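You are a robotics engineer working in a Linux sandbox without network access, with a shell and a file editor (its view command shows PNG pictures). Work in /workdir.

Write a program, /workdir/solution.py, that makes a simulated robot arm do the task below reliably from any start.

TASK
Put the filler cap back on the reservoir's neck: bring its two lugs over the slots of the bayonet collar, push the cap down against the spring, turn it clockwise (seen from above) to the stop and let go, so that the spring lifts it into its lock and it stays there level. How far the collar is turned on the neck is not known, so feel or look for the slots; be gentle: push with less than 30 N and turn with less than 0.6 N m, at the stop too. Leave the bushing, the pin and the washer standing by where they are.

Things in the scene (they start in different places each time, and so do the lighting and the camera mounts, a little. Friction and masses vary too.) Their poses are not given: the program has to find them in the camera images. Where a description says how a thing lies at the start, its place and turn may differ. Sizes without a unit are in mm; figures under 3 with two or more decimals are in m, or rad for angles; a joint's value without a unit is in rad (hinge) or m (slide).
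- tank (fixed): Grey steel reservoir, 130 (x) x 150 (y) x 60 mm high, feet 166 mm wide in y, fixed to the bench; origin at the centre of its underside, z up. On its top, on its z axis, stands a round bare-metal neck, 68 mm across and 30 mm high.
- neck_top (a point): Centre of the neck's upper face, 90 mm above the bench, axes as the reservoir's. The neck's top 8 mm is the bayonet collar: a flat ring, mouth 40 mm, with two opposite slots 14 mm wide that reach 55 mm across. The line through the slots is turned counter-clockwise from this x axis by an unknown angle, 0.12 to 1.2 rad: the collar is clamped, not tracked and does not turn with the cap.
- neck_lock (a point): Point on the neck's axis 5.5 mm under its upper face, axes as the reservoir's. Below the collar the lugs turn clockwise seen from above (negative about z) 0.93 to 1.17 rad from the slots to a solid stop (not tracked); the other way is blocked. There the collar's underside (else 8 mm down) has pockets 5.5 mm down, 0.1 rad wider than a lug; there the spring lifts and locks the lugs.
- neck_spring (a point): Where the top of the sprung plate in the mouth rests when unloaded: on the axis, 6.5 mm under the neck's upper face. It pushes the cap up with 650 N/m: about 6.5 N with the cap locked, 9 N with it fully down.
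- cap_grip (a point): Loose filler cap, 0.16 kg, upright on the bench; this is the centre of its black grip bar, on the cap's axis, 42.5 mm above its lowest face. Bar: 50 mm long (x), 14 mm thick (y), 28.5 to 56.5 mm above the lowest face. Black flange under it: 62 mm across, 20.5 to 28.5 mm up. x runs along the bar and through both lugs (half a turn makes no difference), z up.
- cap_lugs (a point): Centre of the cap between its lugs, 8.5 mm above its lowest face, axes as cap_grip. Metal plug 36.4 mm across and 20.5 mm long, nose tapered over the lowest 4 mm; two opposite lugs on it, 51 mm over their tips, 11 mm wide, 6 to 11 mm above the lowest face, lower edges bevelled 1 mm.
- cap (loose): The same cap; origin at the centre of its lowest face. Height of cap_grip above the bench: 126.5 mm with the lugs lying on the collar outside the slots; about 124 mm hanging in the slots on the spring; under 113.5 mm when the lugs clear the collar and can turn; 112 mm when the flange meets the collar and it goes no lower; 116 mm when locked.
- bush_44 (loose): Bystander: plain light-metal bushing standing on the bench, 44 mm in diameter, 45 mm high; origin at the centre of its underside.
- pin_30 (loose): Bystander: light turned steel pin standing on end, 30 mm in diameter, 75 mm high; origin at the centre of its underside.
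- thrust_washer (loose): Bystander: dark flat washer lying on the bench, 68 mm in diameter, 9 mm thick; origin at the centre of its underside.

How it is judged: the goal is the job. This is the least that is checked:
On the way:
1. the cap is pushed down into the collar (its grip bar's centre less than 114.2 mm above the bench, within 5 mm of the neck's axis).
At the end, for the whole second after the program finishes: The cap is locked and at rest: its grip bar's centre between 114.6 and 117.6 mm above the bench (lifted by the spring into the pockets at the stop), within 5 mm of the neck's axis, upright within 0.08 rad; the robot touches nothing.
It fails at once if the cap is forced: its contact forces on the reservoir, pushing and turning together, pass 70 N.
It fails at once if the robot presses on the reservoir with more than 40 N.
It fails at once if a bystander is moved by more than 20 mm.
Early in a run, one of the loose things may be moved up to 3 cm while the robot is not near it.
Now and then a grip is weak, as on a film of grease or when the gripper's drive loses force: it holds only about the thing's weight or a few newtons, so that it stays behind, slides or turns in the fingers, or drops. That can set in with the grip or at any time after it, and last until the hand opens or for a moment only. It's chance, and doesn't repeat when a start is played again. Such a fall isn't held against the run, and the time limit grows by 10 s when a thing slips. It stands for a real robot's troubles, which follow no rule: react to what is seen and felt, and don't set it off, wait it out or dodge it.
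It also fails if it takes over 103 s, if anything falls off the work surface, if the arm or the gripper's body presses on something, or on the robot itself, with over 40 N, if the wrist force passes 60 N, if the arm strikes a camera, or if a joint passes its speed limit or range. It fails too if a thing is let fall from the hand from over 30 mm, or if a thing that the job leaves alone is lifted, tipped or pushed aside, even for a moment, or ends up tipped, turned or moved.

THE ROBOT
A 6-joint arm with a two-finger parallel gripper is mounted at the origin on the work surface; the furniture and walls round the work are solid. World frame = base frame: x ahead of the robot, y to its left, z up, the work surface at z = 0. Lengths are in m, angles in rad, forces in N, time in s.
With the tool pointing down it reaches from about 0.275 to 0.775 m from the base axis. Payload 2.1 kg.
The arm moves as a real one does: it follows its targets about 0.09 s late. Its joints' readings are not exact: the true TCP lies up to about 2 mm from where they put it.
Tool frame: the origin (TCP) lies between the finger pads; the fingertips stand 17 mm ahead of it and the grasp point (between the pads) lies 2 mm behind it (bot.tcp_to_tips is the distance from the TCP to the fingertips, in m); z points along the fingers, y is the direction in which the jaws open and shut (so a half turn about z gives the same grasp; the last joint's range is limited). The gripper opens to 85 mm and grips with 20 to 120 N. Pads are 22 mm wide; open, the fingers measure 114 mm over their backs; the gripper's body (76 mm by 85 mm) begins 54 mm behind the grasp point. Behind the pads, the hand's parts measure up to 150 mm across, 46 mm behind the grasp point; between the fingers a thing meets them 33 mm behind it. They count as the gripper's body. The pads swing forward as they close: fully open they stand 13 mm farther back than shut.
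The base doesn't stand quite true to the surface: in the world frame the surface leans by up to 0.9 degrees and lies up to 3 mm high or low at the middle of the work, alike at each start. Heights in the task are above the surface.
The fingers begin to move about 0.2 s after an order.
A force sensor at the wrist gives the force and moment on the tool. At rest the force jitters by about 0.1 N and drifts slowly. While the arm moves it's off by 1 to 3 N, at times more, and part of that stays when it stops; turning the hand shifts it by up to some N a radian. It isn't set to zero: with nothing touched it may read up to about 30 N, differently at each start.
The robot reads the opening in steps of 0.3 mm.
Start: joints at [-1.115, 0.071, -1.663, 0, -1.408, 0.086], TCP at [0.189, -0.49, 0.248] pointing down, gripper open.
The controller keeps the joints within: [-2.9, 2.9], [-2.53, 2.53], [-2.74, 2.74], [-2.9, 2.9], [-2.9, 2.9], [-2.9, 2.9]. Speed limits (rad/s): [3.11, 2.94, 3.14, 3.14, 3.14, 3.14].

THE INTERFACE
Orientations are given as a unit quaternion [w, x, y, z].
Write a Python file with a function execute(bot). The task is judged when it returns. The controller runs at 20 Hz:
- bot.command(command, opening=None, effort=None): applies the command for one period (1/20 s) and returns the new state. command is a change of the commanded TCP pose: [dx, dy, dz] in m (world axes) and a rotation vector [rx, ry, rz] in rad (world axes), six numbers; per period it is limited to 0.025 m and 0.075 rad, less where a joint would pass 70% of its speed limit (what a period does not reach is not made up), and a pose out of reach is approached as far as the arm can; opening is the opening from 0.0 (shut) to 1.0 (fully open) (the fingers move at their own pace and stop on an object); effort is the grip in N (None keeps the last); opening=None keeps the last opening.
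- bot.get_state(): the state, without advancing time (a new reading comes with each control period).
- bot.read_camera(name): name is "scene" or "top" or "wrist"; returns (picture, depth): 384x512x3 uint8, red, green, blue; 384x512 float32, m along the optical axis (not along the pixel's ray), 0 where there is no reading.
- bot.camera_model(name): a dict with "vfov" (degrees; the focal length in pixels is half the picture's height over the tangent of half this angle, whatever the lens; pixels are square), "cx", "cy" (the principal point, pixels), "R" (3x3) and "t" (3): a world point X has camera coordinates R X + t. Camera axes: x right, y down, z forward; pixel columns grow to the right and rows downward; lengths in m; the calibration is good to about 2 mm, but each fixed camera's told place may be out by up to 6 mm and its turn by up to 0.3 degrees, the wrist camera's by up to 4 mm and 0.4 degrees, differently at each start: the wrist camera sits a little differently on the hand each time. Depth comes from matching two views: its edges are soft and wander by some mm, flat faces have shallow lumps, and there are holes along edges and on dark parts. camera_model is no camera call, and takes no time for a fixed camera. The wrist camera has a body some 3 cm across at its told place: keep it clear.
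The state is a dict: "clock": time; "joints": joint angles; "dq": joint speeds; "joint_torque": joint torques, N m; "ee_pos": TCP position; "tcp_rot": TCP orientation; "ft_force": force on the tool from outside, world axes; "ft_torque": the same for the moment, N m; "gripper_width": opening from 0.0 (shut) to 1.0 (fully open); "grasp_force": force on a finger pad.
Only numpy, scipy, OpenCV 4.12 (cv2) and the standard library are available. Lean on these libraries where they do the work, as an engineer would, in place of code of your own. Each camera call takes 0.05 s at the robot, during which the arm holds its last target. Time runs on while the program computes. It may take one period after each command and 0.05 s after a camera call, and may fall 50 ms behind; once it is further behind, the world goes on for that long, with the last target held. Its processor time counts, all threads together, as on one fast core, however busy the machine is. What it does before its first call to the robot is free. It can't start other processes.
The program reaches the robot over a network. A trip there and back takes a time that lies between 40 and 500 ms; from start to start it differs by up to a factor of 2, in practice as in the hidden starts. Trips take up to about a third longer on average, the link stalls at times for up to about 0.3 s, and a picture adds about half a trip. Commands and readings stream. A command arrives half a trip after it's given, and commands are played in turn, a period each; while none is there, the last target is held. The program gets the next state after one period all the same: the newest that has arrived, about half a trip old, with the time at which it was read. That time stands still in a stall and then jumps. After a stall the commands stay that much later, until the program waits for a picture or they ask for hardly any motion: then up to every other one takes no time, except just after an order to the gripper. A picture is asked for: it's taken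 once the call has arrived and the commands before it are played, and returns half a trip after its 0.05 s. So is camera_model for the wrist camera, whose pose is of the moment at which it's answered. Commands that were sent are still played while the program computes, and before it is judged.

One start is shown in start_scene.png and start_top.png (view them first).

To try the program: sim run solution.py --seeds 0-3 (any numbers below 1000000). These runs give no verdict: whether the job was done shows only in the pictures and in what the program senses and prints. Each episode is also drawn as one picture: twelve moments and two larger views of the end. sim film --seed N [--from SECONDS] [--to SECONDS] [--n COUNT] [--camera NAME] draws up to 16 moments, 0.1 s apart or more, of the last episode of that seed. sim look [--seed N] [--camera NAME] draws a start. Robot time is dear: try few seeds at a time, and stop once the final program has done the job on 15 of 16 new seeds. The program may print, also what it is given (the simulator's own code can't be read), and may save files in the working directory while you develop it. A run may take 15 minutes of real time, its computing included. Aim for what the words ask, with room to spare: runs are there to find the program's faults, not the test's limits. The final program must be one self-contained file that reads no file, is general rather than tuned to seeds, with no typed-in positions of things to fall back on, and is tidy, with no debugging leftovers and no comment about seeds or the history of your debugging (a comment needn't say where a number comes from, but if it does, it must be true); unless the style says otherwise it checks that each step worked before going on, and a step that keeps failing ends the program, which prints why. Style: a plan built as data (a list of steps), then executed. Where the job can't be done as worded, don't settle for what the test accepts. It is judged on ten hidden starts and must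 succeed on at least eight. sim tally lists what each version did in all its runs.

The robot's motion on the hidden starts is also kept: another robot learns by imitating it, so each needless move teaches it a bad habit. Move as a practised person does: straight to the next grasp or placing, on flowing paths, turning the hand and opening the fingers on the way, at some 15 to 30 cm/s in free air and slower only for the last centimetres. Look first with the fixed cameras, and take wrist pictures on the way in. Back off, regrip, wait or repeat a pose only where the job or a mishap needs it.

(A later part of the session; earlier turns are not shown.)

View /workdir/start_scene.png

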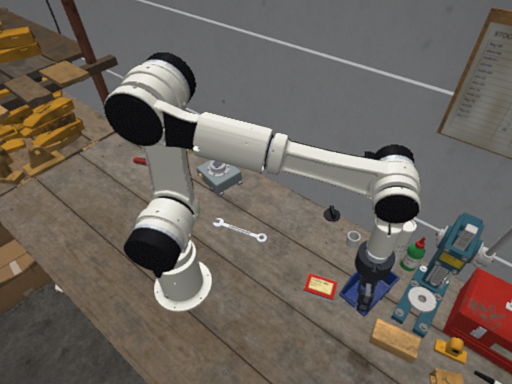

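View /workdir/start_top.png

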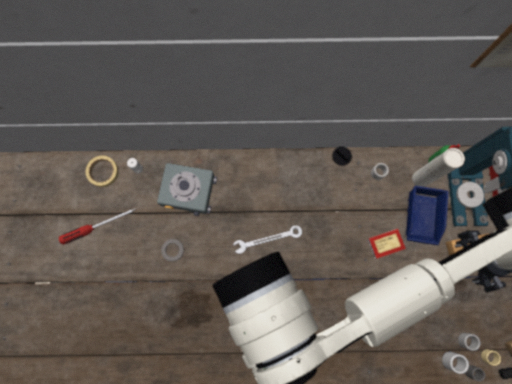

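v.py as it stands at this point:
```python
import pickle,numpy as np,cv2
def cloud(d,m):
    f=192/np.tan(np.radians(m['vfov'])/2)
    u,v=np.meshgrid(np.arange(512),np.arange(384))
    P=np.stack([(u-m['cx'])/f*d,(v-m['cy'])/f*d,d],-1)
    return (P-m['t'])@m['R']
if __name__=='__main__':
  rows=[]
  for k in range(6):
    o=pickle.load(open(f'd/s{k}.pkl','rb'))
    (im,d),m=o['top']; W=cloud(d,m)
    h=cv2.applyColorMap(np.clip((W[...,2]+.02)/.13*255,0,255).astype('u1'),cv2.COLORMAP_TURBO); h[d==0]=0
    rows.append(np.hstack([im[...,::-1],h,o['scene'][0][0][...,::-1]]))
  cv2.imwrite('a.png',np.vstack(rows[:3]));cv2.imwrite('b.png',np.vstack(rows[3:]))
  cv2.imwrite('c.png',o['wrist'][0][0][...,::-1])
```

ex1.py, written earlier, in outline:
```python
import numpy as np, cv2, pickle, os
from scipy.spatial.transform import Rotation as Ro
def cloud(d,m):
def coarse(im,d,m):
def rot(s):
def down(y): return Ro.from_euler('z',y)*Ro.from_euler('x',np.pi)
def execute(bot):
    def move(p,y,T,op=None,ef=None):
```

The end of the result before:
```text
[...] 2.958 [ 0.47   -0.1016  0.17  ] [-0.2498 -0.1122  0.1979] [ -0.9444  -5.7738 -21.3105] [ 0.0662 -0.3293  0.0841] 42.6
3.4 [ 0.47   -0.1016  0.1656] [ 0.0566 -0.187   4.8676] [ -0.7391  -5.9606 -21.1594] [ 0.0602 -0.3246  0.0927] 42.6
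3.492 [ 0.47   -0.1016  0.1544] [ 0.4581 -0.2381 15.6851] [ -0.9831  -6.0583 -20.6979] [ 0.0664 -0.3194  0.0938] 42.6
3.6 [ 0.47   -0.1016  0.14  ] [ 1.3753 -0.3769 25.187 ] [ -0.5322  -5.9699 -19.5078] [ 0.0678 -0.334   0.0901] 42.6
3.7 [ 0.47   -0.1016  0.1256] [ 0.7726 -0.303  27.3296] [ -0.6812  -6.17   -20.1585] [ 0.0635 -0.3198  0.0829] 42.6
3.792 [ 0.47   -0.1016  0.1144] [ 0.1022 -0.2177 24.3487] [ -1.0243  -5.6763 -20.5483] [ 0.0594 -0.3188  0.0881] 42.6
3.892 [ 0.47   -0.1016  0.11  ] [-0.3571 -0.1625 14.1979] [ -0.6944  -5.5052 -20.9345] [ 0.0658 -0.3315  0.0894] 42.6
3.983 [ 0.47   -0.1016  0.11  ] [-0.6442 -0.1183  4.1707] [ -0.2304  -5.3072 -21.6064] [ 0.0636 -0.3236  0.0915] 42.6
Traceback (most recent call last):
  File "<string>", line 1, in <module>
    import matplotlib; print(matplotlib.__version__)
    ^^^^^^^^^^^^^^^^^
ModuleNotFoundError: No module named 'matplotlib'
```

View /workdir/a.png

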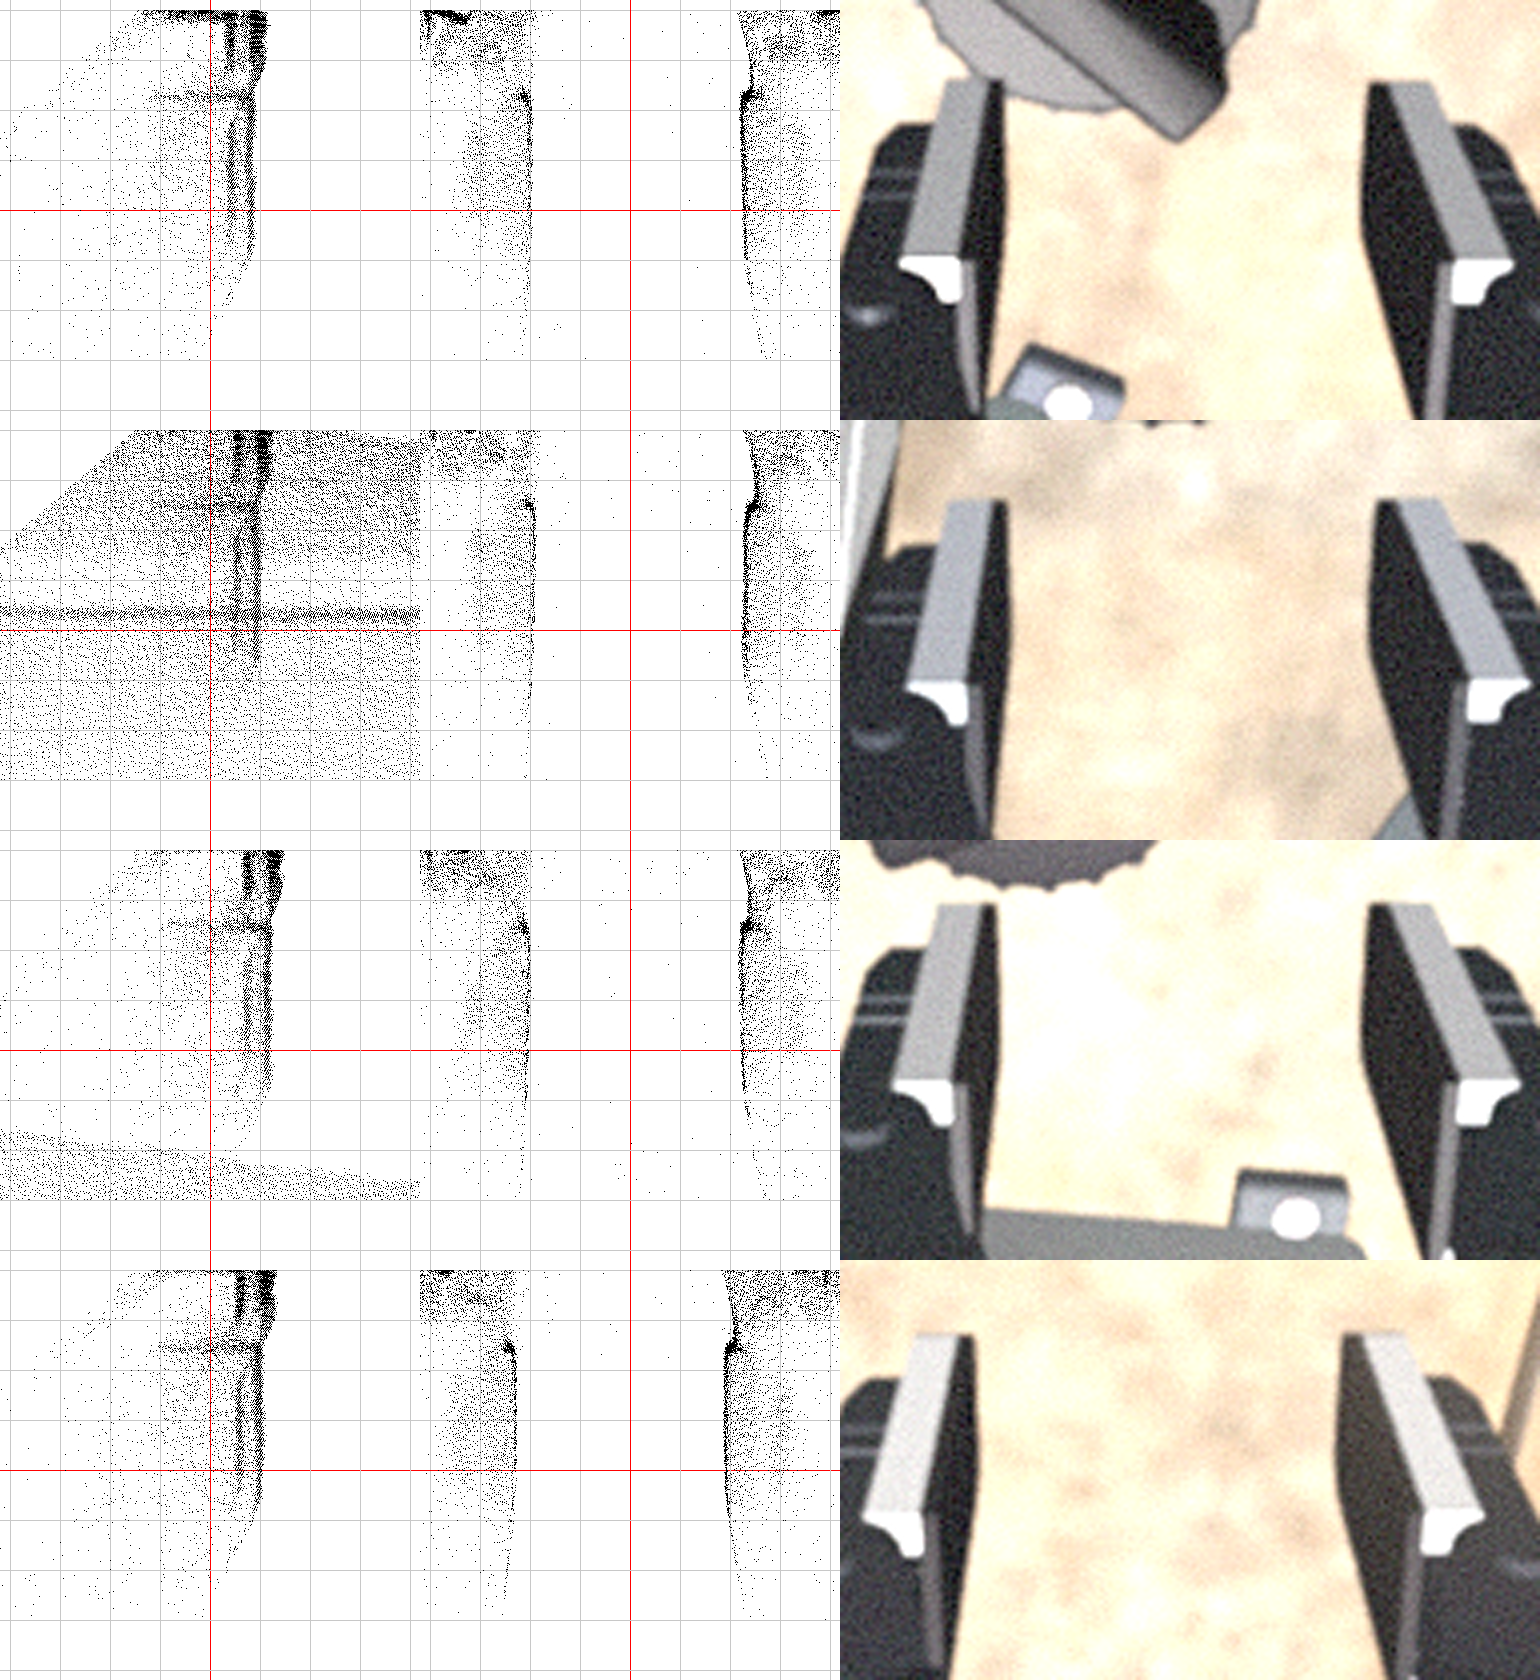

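```bash
cd /workdir; cat > t4.py <<'E'
from v import *
from ex1 import rot
import time
from scipy.optimize import least_squares
from scipy.special import expit
np.set_printoptions(precision=4,suppress=True)
def collar(xy,c):
    d=xy-c[:2];r=np.hypot(*d.T);u=abs(d@[np.cos(c[2]),np.sin(c[2])]);v=abs(d@[-np.sin(c[2]),np.cos(c[2])])
    return np.minimum(np.minimum(.034-r,r-.02),np.maximum(v-.007,r-.0275))
def proj(P,m):
    f=192/np.tan(np.radians(m['vfov'])/2);C=P@m['R'].T+m['t'];return C[...,:2]/C[...,2:]*f+[m['cx'],m['cy']]
rows=[]
for k in range(4):
  o=pickle.load(open(f'd/e{k}.pkl','rb'));row=[]
  for j in (2,3):
    n,(im,d),m,s=o['pics'][j];W=cloud(d,m);t0=time.time()
    c0=o['c'][0];P=W[(d>0)&(np.hypot(*(W[...,:2]-c0[:2]).transpose(2,0,1))<.05)&(W[...,2]<.11)]
    top=np.median(P[P[:,2]>np.percentile(P[:,2],90)-.003,2])
    eye=-m['R'].T@m['t']; xy=eye[:2]+(P[:,:2]-eye[:2])*((top-eye[2])/(P[:,2]-eye[2]))[:,None]
    val=expit((P[:,2]-top+.003)/.0007)
    c=xy[val>.5].mean(0);r=np.hypot(*(xy-c).T);ok=(r>.0185)&(r<.04);xy=xy[ok];val=val[ok];r=r[ok]
    b=(r>.021)&(r<.027);a=np.angle(((1-val[b])*np.exp(2j*np.arctan2(*(xy[b]-c).T[::-1]))).sum())/2
    f=least_squares(lambda p:expit((collar(xy,p)+p[3])/.0006)-val,np.r_[c,a,0],x_scale=[.001,.001,.03,.001]);p=f.x
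    print(k,j,round(top,4),p,round(a,3),np.std(f.fun),time.time()-t0)
    g=(np.arange(400)-199.5)*.0002;X,Y=np.meshgrid(g,g);G=np.stack([p[0]+X*np.cos(p[2])-Y*np.sin(p[2]),p[1]+X*np.sin(p[2])+Y*np.cos(p[2]),X*0+top],-1)
    uv=proj(G,m).astype('f4');I=cv2.remap(im[...,::-1].copy(),uv[...,0],uv[...,1],cv2.INTER_CUBIC)
    H=cv2.applyColorMap(np.clip((cv2.remap(W[...,2].astype('f4'),uv[...,0],uv[...,1],0)-top+.012)/.015*255,0,255).astype('u1'),cv2.COLORMAP_TURBO)
    e=(abs(collar(G[...,:2].reshape(-1,2),p)).reshape(400,400)<.0001)&((np.add.outer(np.arange(400),np.arange(400))//5)%2==0);I[e]=(0,0,255);H[e]=255
    row+=[I,H]
  rows.append(np.hstack(row))
cv2.imwrite('a.png',np.vstack(rows))
for k in range(6):
    o=pickle.load(open(f'd/s{k}.pkl','rb'));(im,d),m=o['top'];W=cloud(d,m);P=W[(d>0)&(W[...,2]>.12)&(W[...,2]<.4)&(W[...,0]>.45)&(abs(W[...,1])<.3)]
    print(np.polyfit(P[:,1],P[:,0],1),np.percentile(P[:,0],[1,50,99]))
E
python3 t4.py
```

View /workdir/a.png

View /workdir/pics/film_10_0.png

```text
0 2 0.0914 [ 0.445   0.099   0.1354 -0.0008] 0.142 0.15764488860044423 0.06205248832702637
0 3 0.0916 [ 0.4451  0.0992  0.1503 -0.0005] 0.153 0.1661436509100031 0.04429459571838379
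1 2 0.0936 [ 0.422   0.0923  0.3794 -0.0008] 0.384 0.1731859666329403 0.03911709785461426
1 3 0.0939 [ 0.4229  0.0925  0.3891 -0.0004] 0.386 0.18051434317316697 0.037117719650268555
2 2 0.0928 [ 0.4829  0.0436  0.9693 -0.0007] 0.972 0.15217656441055644 0.04122352600097656
2 3 0.0931 [ 0.4835  0.0438  0.9863 -0.0006] 0.984 0.157281523821319 0.04077291488647461
3 2 0.0933 [ 0.448   0.0889  1.0467 -0.0008] 1.057 0.1686036971024913 0.04113960266113281
3 3 0.0934 [ 0.4484  0.0892  1.0482 -0.0006] 1.048 0.1703072252657367 0.04643726348876953
[0.0024 0.6251] [0.6186 0.6252 0.6303]
[0.0052 0.6237] [0.6183 0.6238 0.6293]
[0.0008 0.6156] [0.61   0.6156 0.622 ]
[0.0017 0.6202] [0.6143 0.6202 0.6258]
[0.004  0.6191] [0.6133 0.6191 0.6252]
[0.004  0.6201] [0.6143 0.62   0.6264]
```

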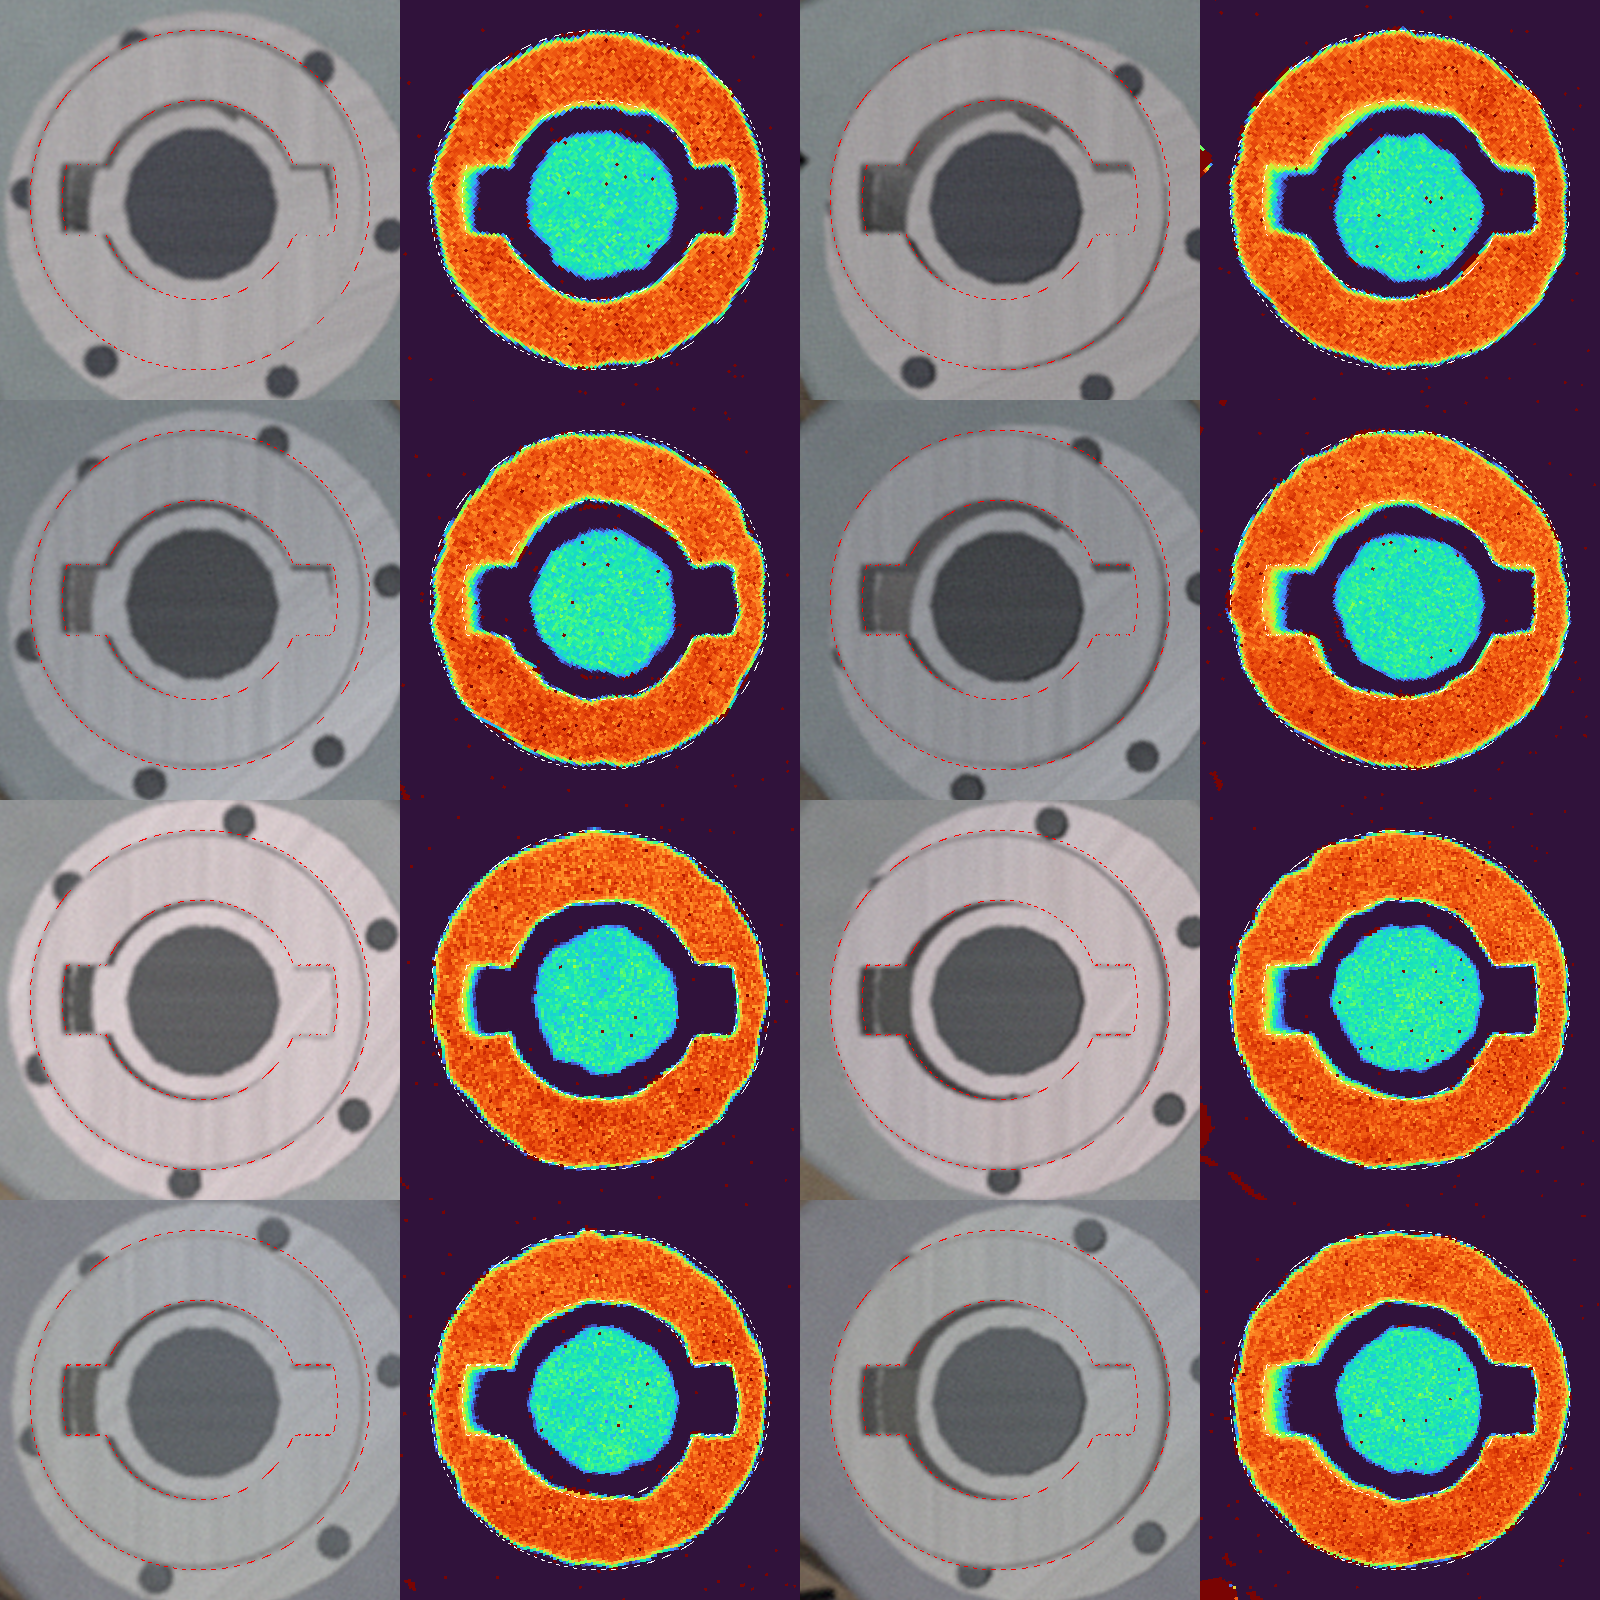

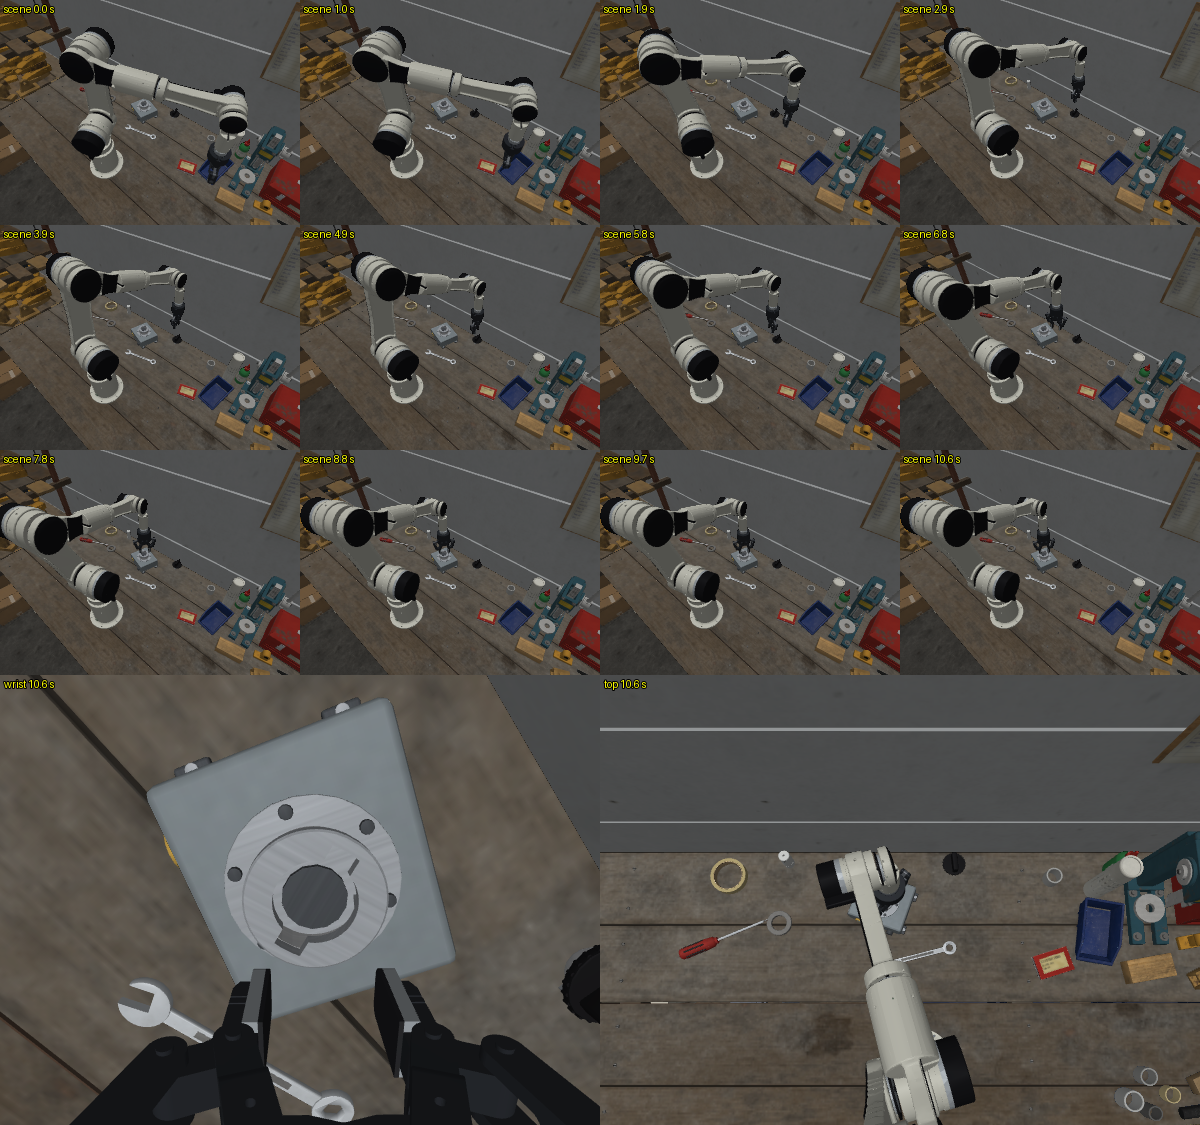

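```bash
cd /workdir; cat > t5.py <<'E'
from v import *
from ex1 import rot,coarse,Ro
import time
from scipy.optimize import least_squares
np.set_printoptions(precision=4,suppress=True)
def proj(P,m):
    f=192/np.tan(np.radians(m['vfov'])/2);C=P@m['R'].T+m['t'];return C[...,:2]/C[...,2:]*f+[m['cx'],m['cy']]
def box(q): return np.linalg.norm(np.maximum(q,0),axis=-1)+np.minimum(q.max(-1),0)
def sdf(p):
    r=np.hypot(p[:,0],p[:,1])
    fl=box(np.c_[r-.031,abs(p[:,2]-.0245)-.004])
    bar=box(abs(p-[0,0,.040])-[.022,.004,.0135])-.003
    return np.minimum(fl,bar)
def fingers(T,w):
    s=np.zeros(3);T=T[(abs(T[:,1])<w/2+.015)&(abs(T[:,0])<.02)&(T[:,2]>-.035)&(T[:,2]<.01)]
    for i in range(2):
        x,y,z=(T+s).T;pad=(z>-.016)&(z<.004)
        inner=pad&(abs(x)<.005)&(abs(abs(y)-w/2)<.006)
        l,r=np.median(y[inner&(y<0)]),np.median(y[inner&(y>0)]);s[1]-=(l+r)/2;y=y-(l+r)/2
        b=(abs(y)>w/2+.0015)&(abs(y)<w/2+.005)
        s[0]+=.011-np.median(x[pad&b&(x>.005)])
        led=b&(abs(x)<.005)&(abs(z+.0224)<.007)
        s[2]+=-.0224-np.median(z[led])
    return s*1000,(r-l)*1000,led.sum()
rows=[]
for k in range(4):
  o=pickle.load(open(f'd/e{k}.pkl','rb'));row=[]
  for j in (0,1,2):
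    n,(im,d),m,s=o['pics'][j];W=cloud(d,m);t0=time.time()
    print('  fing',fingers(((W-s['ee_pos'])@rot(s).as_matrix())[d>0],.0425))
    if j==2: break
    c0=o['c'][1];P=W[(d>0)&(np.hypot(*(W[...,:2]-c0[:2]).transpose(2,0,1))<.05)&(W[...,2]<.07)&(W[...,2]>.02)][::3]
    f=least_squares(lambda p:sdf((P-p[:3])@Ro.from_euler('z',p[3]).as_matrix()),np.r_[c0[:2],0,o['c'][2]],x_scale=[.001,.001,.001,.03],loss='cauchy',f_scale=.001);p=f.x
    print(k,j,p,np.mean(abs(f.fun)<.0015),len(P),time.time()-t0)
    for z in (.0285,.0565):
        g=(np.arange(400)-199.5)*.0002;X,Y=np.meshgrid(g,g);G=np.stack([p[0]+X*np.cos(p[3])-Y*np.sin(p[3]),p[1]+X*np.sin(p[3])+Y*np.cos(p[3]),X*0+z+p[2]],-1)
        uv=proj(G,m).astype('f4');I=cv2.remap(cv2.multiply(im[...,::-1].copy(),(2,2,2,2)),uv[...,0],uv[...,1],cv2.INTER_CUBIC)
        if z<.03:cv2.circle(I,(200,200),155,(0,0,255))
        cv2.rectangle(I,(75,165),(325,235),(0,0,255));row.append(I)
  rows.append(np.hstack(row))
cv2.imwrite('a.png',np.vstack(rows))
for k in range(6):
    o=pickle.load(open(f'd/s{k}.pkl','rb'));(im,d),m=o['top'];W=cloud(d,m);c=coarse(im,d,m)[0]
    P=W[(d>0)&(np.hypot(*(W[...,:2]-c[:2]).transpose(2,0,1))<.031)]
    q=P[:,:2]-c[:2];r=np.hypot(*q.T);b=(r>.018)&(r<.028);a=np.arctan2(q[b,1],q[b,0])
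    x=np.linalg.lstsq(np.c_[np.cos(2*a),np.sin(2*a),np.cos(a),np.sin(a),a*0+1,r[b]],-P[b,2])[0]
    print(c,np.arctan2(x[1],x[0])/2,np.hypot(*x[:2]))
E
python3 t5.py
```

View /workdir/a.png

```text
  fing (array([ 3.0376, -1.3416,  2.6114]), np.float64(42.8862605624336), np.int64(110))
0 0 [ 0.4788 -0.0926  0.0002 -0.5647] 0.9246894409937888 1288 0.03901386260986328
  fing (array([ 2.8613, -1.3984,  2.7111]), np.float64(42.739578186539454), np.int64(83))
0 1 [ 0.4791 -0.0925  0.0004 -0.5572] 0.9312865497076024 2052 0.03802847862243652
  fing (array([ 2.923 , -1.3911,  3.0428]), np.float64(42.711626741559), np.int64(118))
  fing (array([ 1.5366, -1.8213,  4.1053]), np.float64(42.46300760824788), np.int64(171))
1 0 [ 0.5252 -0.0834  0.0109  0.0978] 0.6347569955817378 1358 0.03127336502075195
  fing (array([ 1.6421, -1.8544,  4.567 ]), np.float64(42.17358059384758), np.int64(204))
1 1 [ 0.5302 -0.1002  0.0027  0.0997] 0.9197247706422018 2180 0.04815387725830078
  fing (array([ 1.5021, -1.9938,  4.5597]), np.float64(42.53894950596703), np.int64(170))
  fing (array([-0.5142, -1.0397,  4.8501]), np.float64(42.94294914187924), np.int64(76))
2 0 [ 0.5065 -0.1421  0.0097  0.5036] 0.6683417085427136 1393 0.0355534553527832
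  fing (array([-0.5593, -1.0369,  6.6609]), np.float64(42.711505208362084), np.int64(81))
2 1 [ 0.5073 -0.1415  0.0099  0.5236] 0.6629213483146067 2136 0.03926253318786621
  fing (array([-0.6366, -1.2554,  5.1109]), np.float64(42.423566753945266), np.int64(79))
  fing (array([1.0462, 1.8281, 3.3679]), np.float64(42.34116167002154), np.int64(62))
3 0 [ 0.4783 -0.2526  0.0095  3.7975] 0.5738188976377953 1016 0.0600588321685791
  fing (array([1.1738, 1.8739, 4.4633]), np.float64(42.116508241774554), np.int64(85))
3 1 [ 0.4834 -0.2488  0.0094  0.7164] 0.5907960199004975 1608 0.07676148414611816
  fing (array([0.9776, 1.7755, 3.3901]), np.float64(42.00032115881141), np.int64(34))
[0.4513 0.1031 0.0879] 0.12431602407294512 0.0031709972379201476
[0.4257 0.0958 0.086 ] 0.5905579793268374 0.003896047143968058
[0.4441 0.0927 0.086 ] 1.2884501546864804 0.005113127174312466
[0.4845 0.0362 0.0878] 0.9510826554215226 0.004980809480417379
[0.4184 0.1414 0.0722] 0.6454949211589528 0.003347657644120216
[0.4625 0.1015 0.0845] 0.3908554765580892 0.002933095160085132
```

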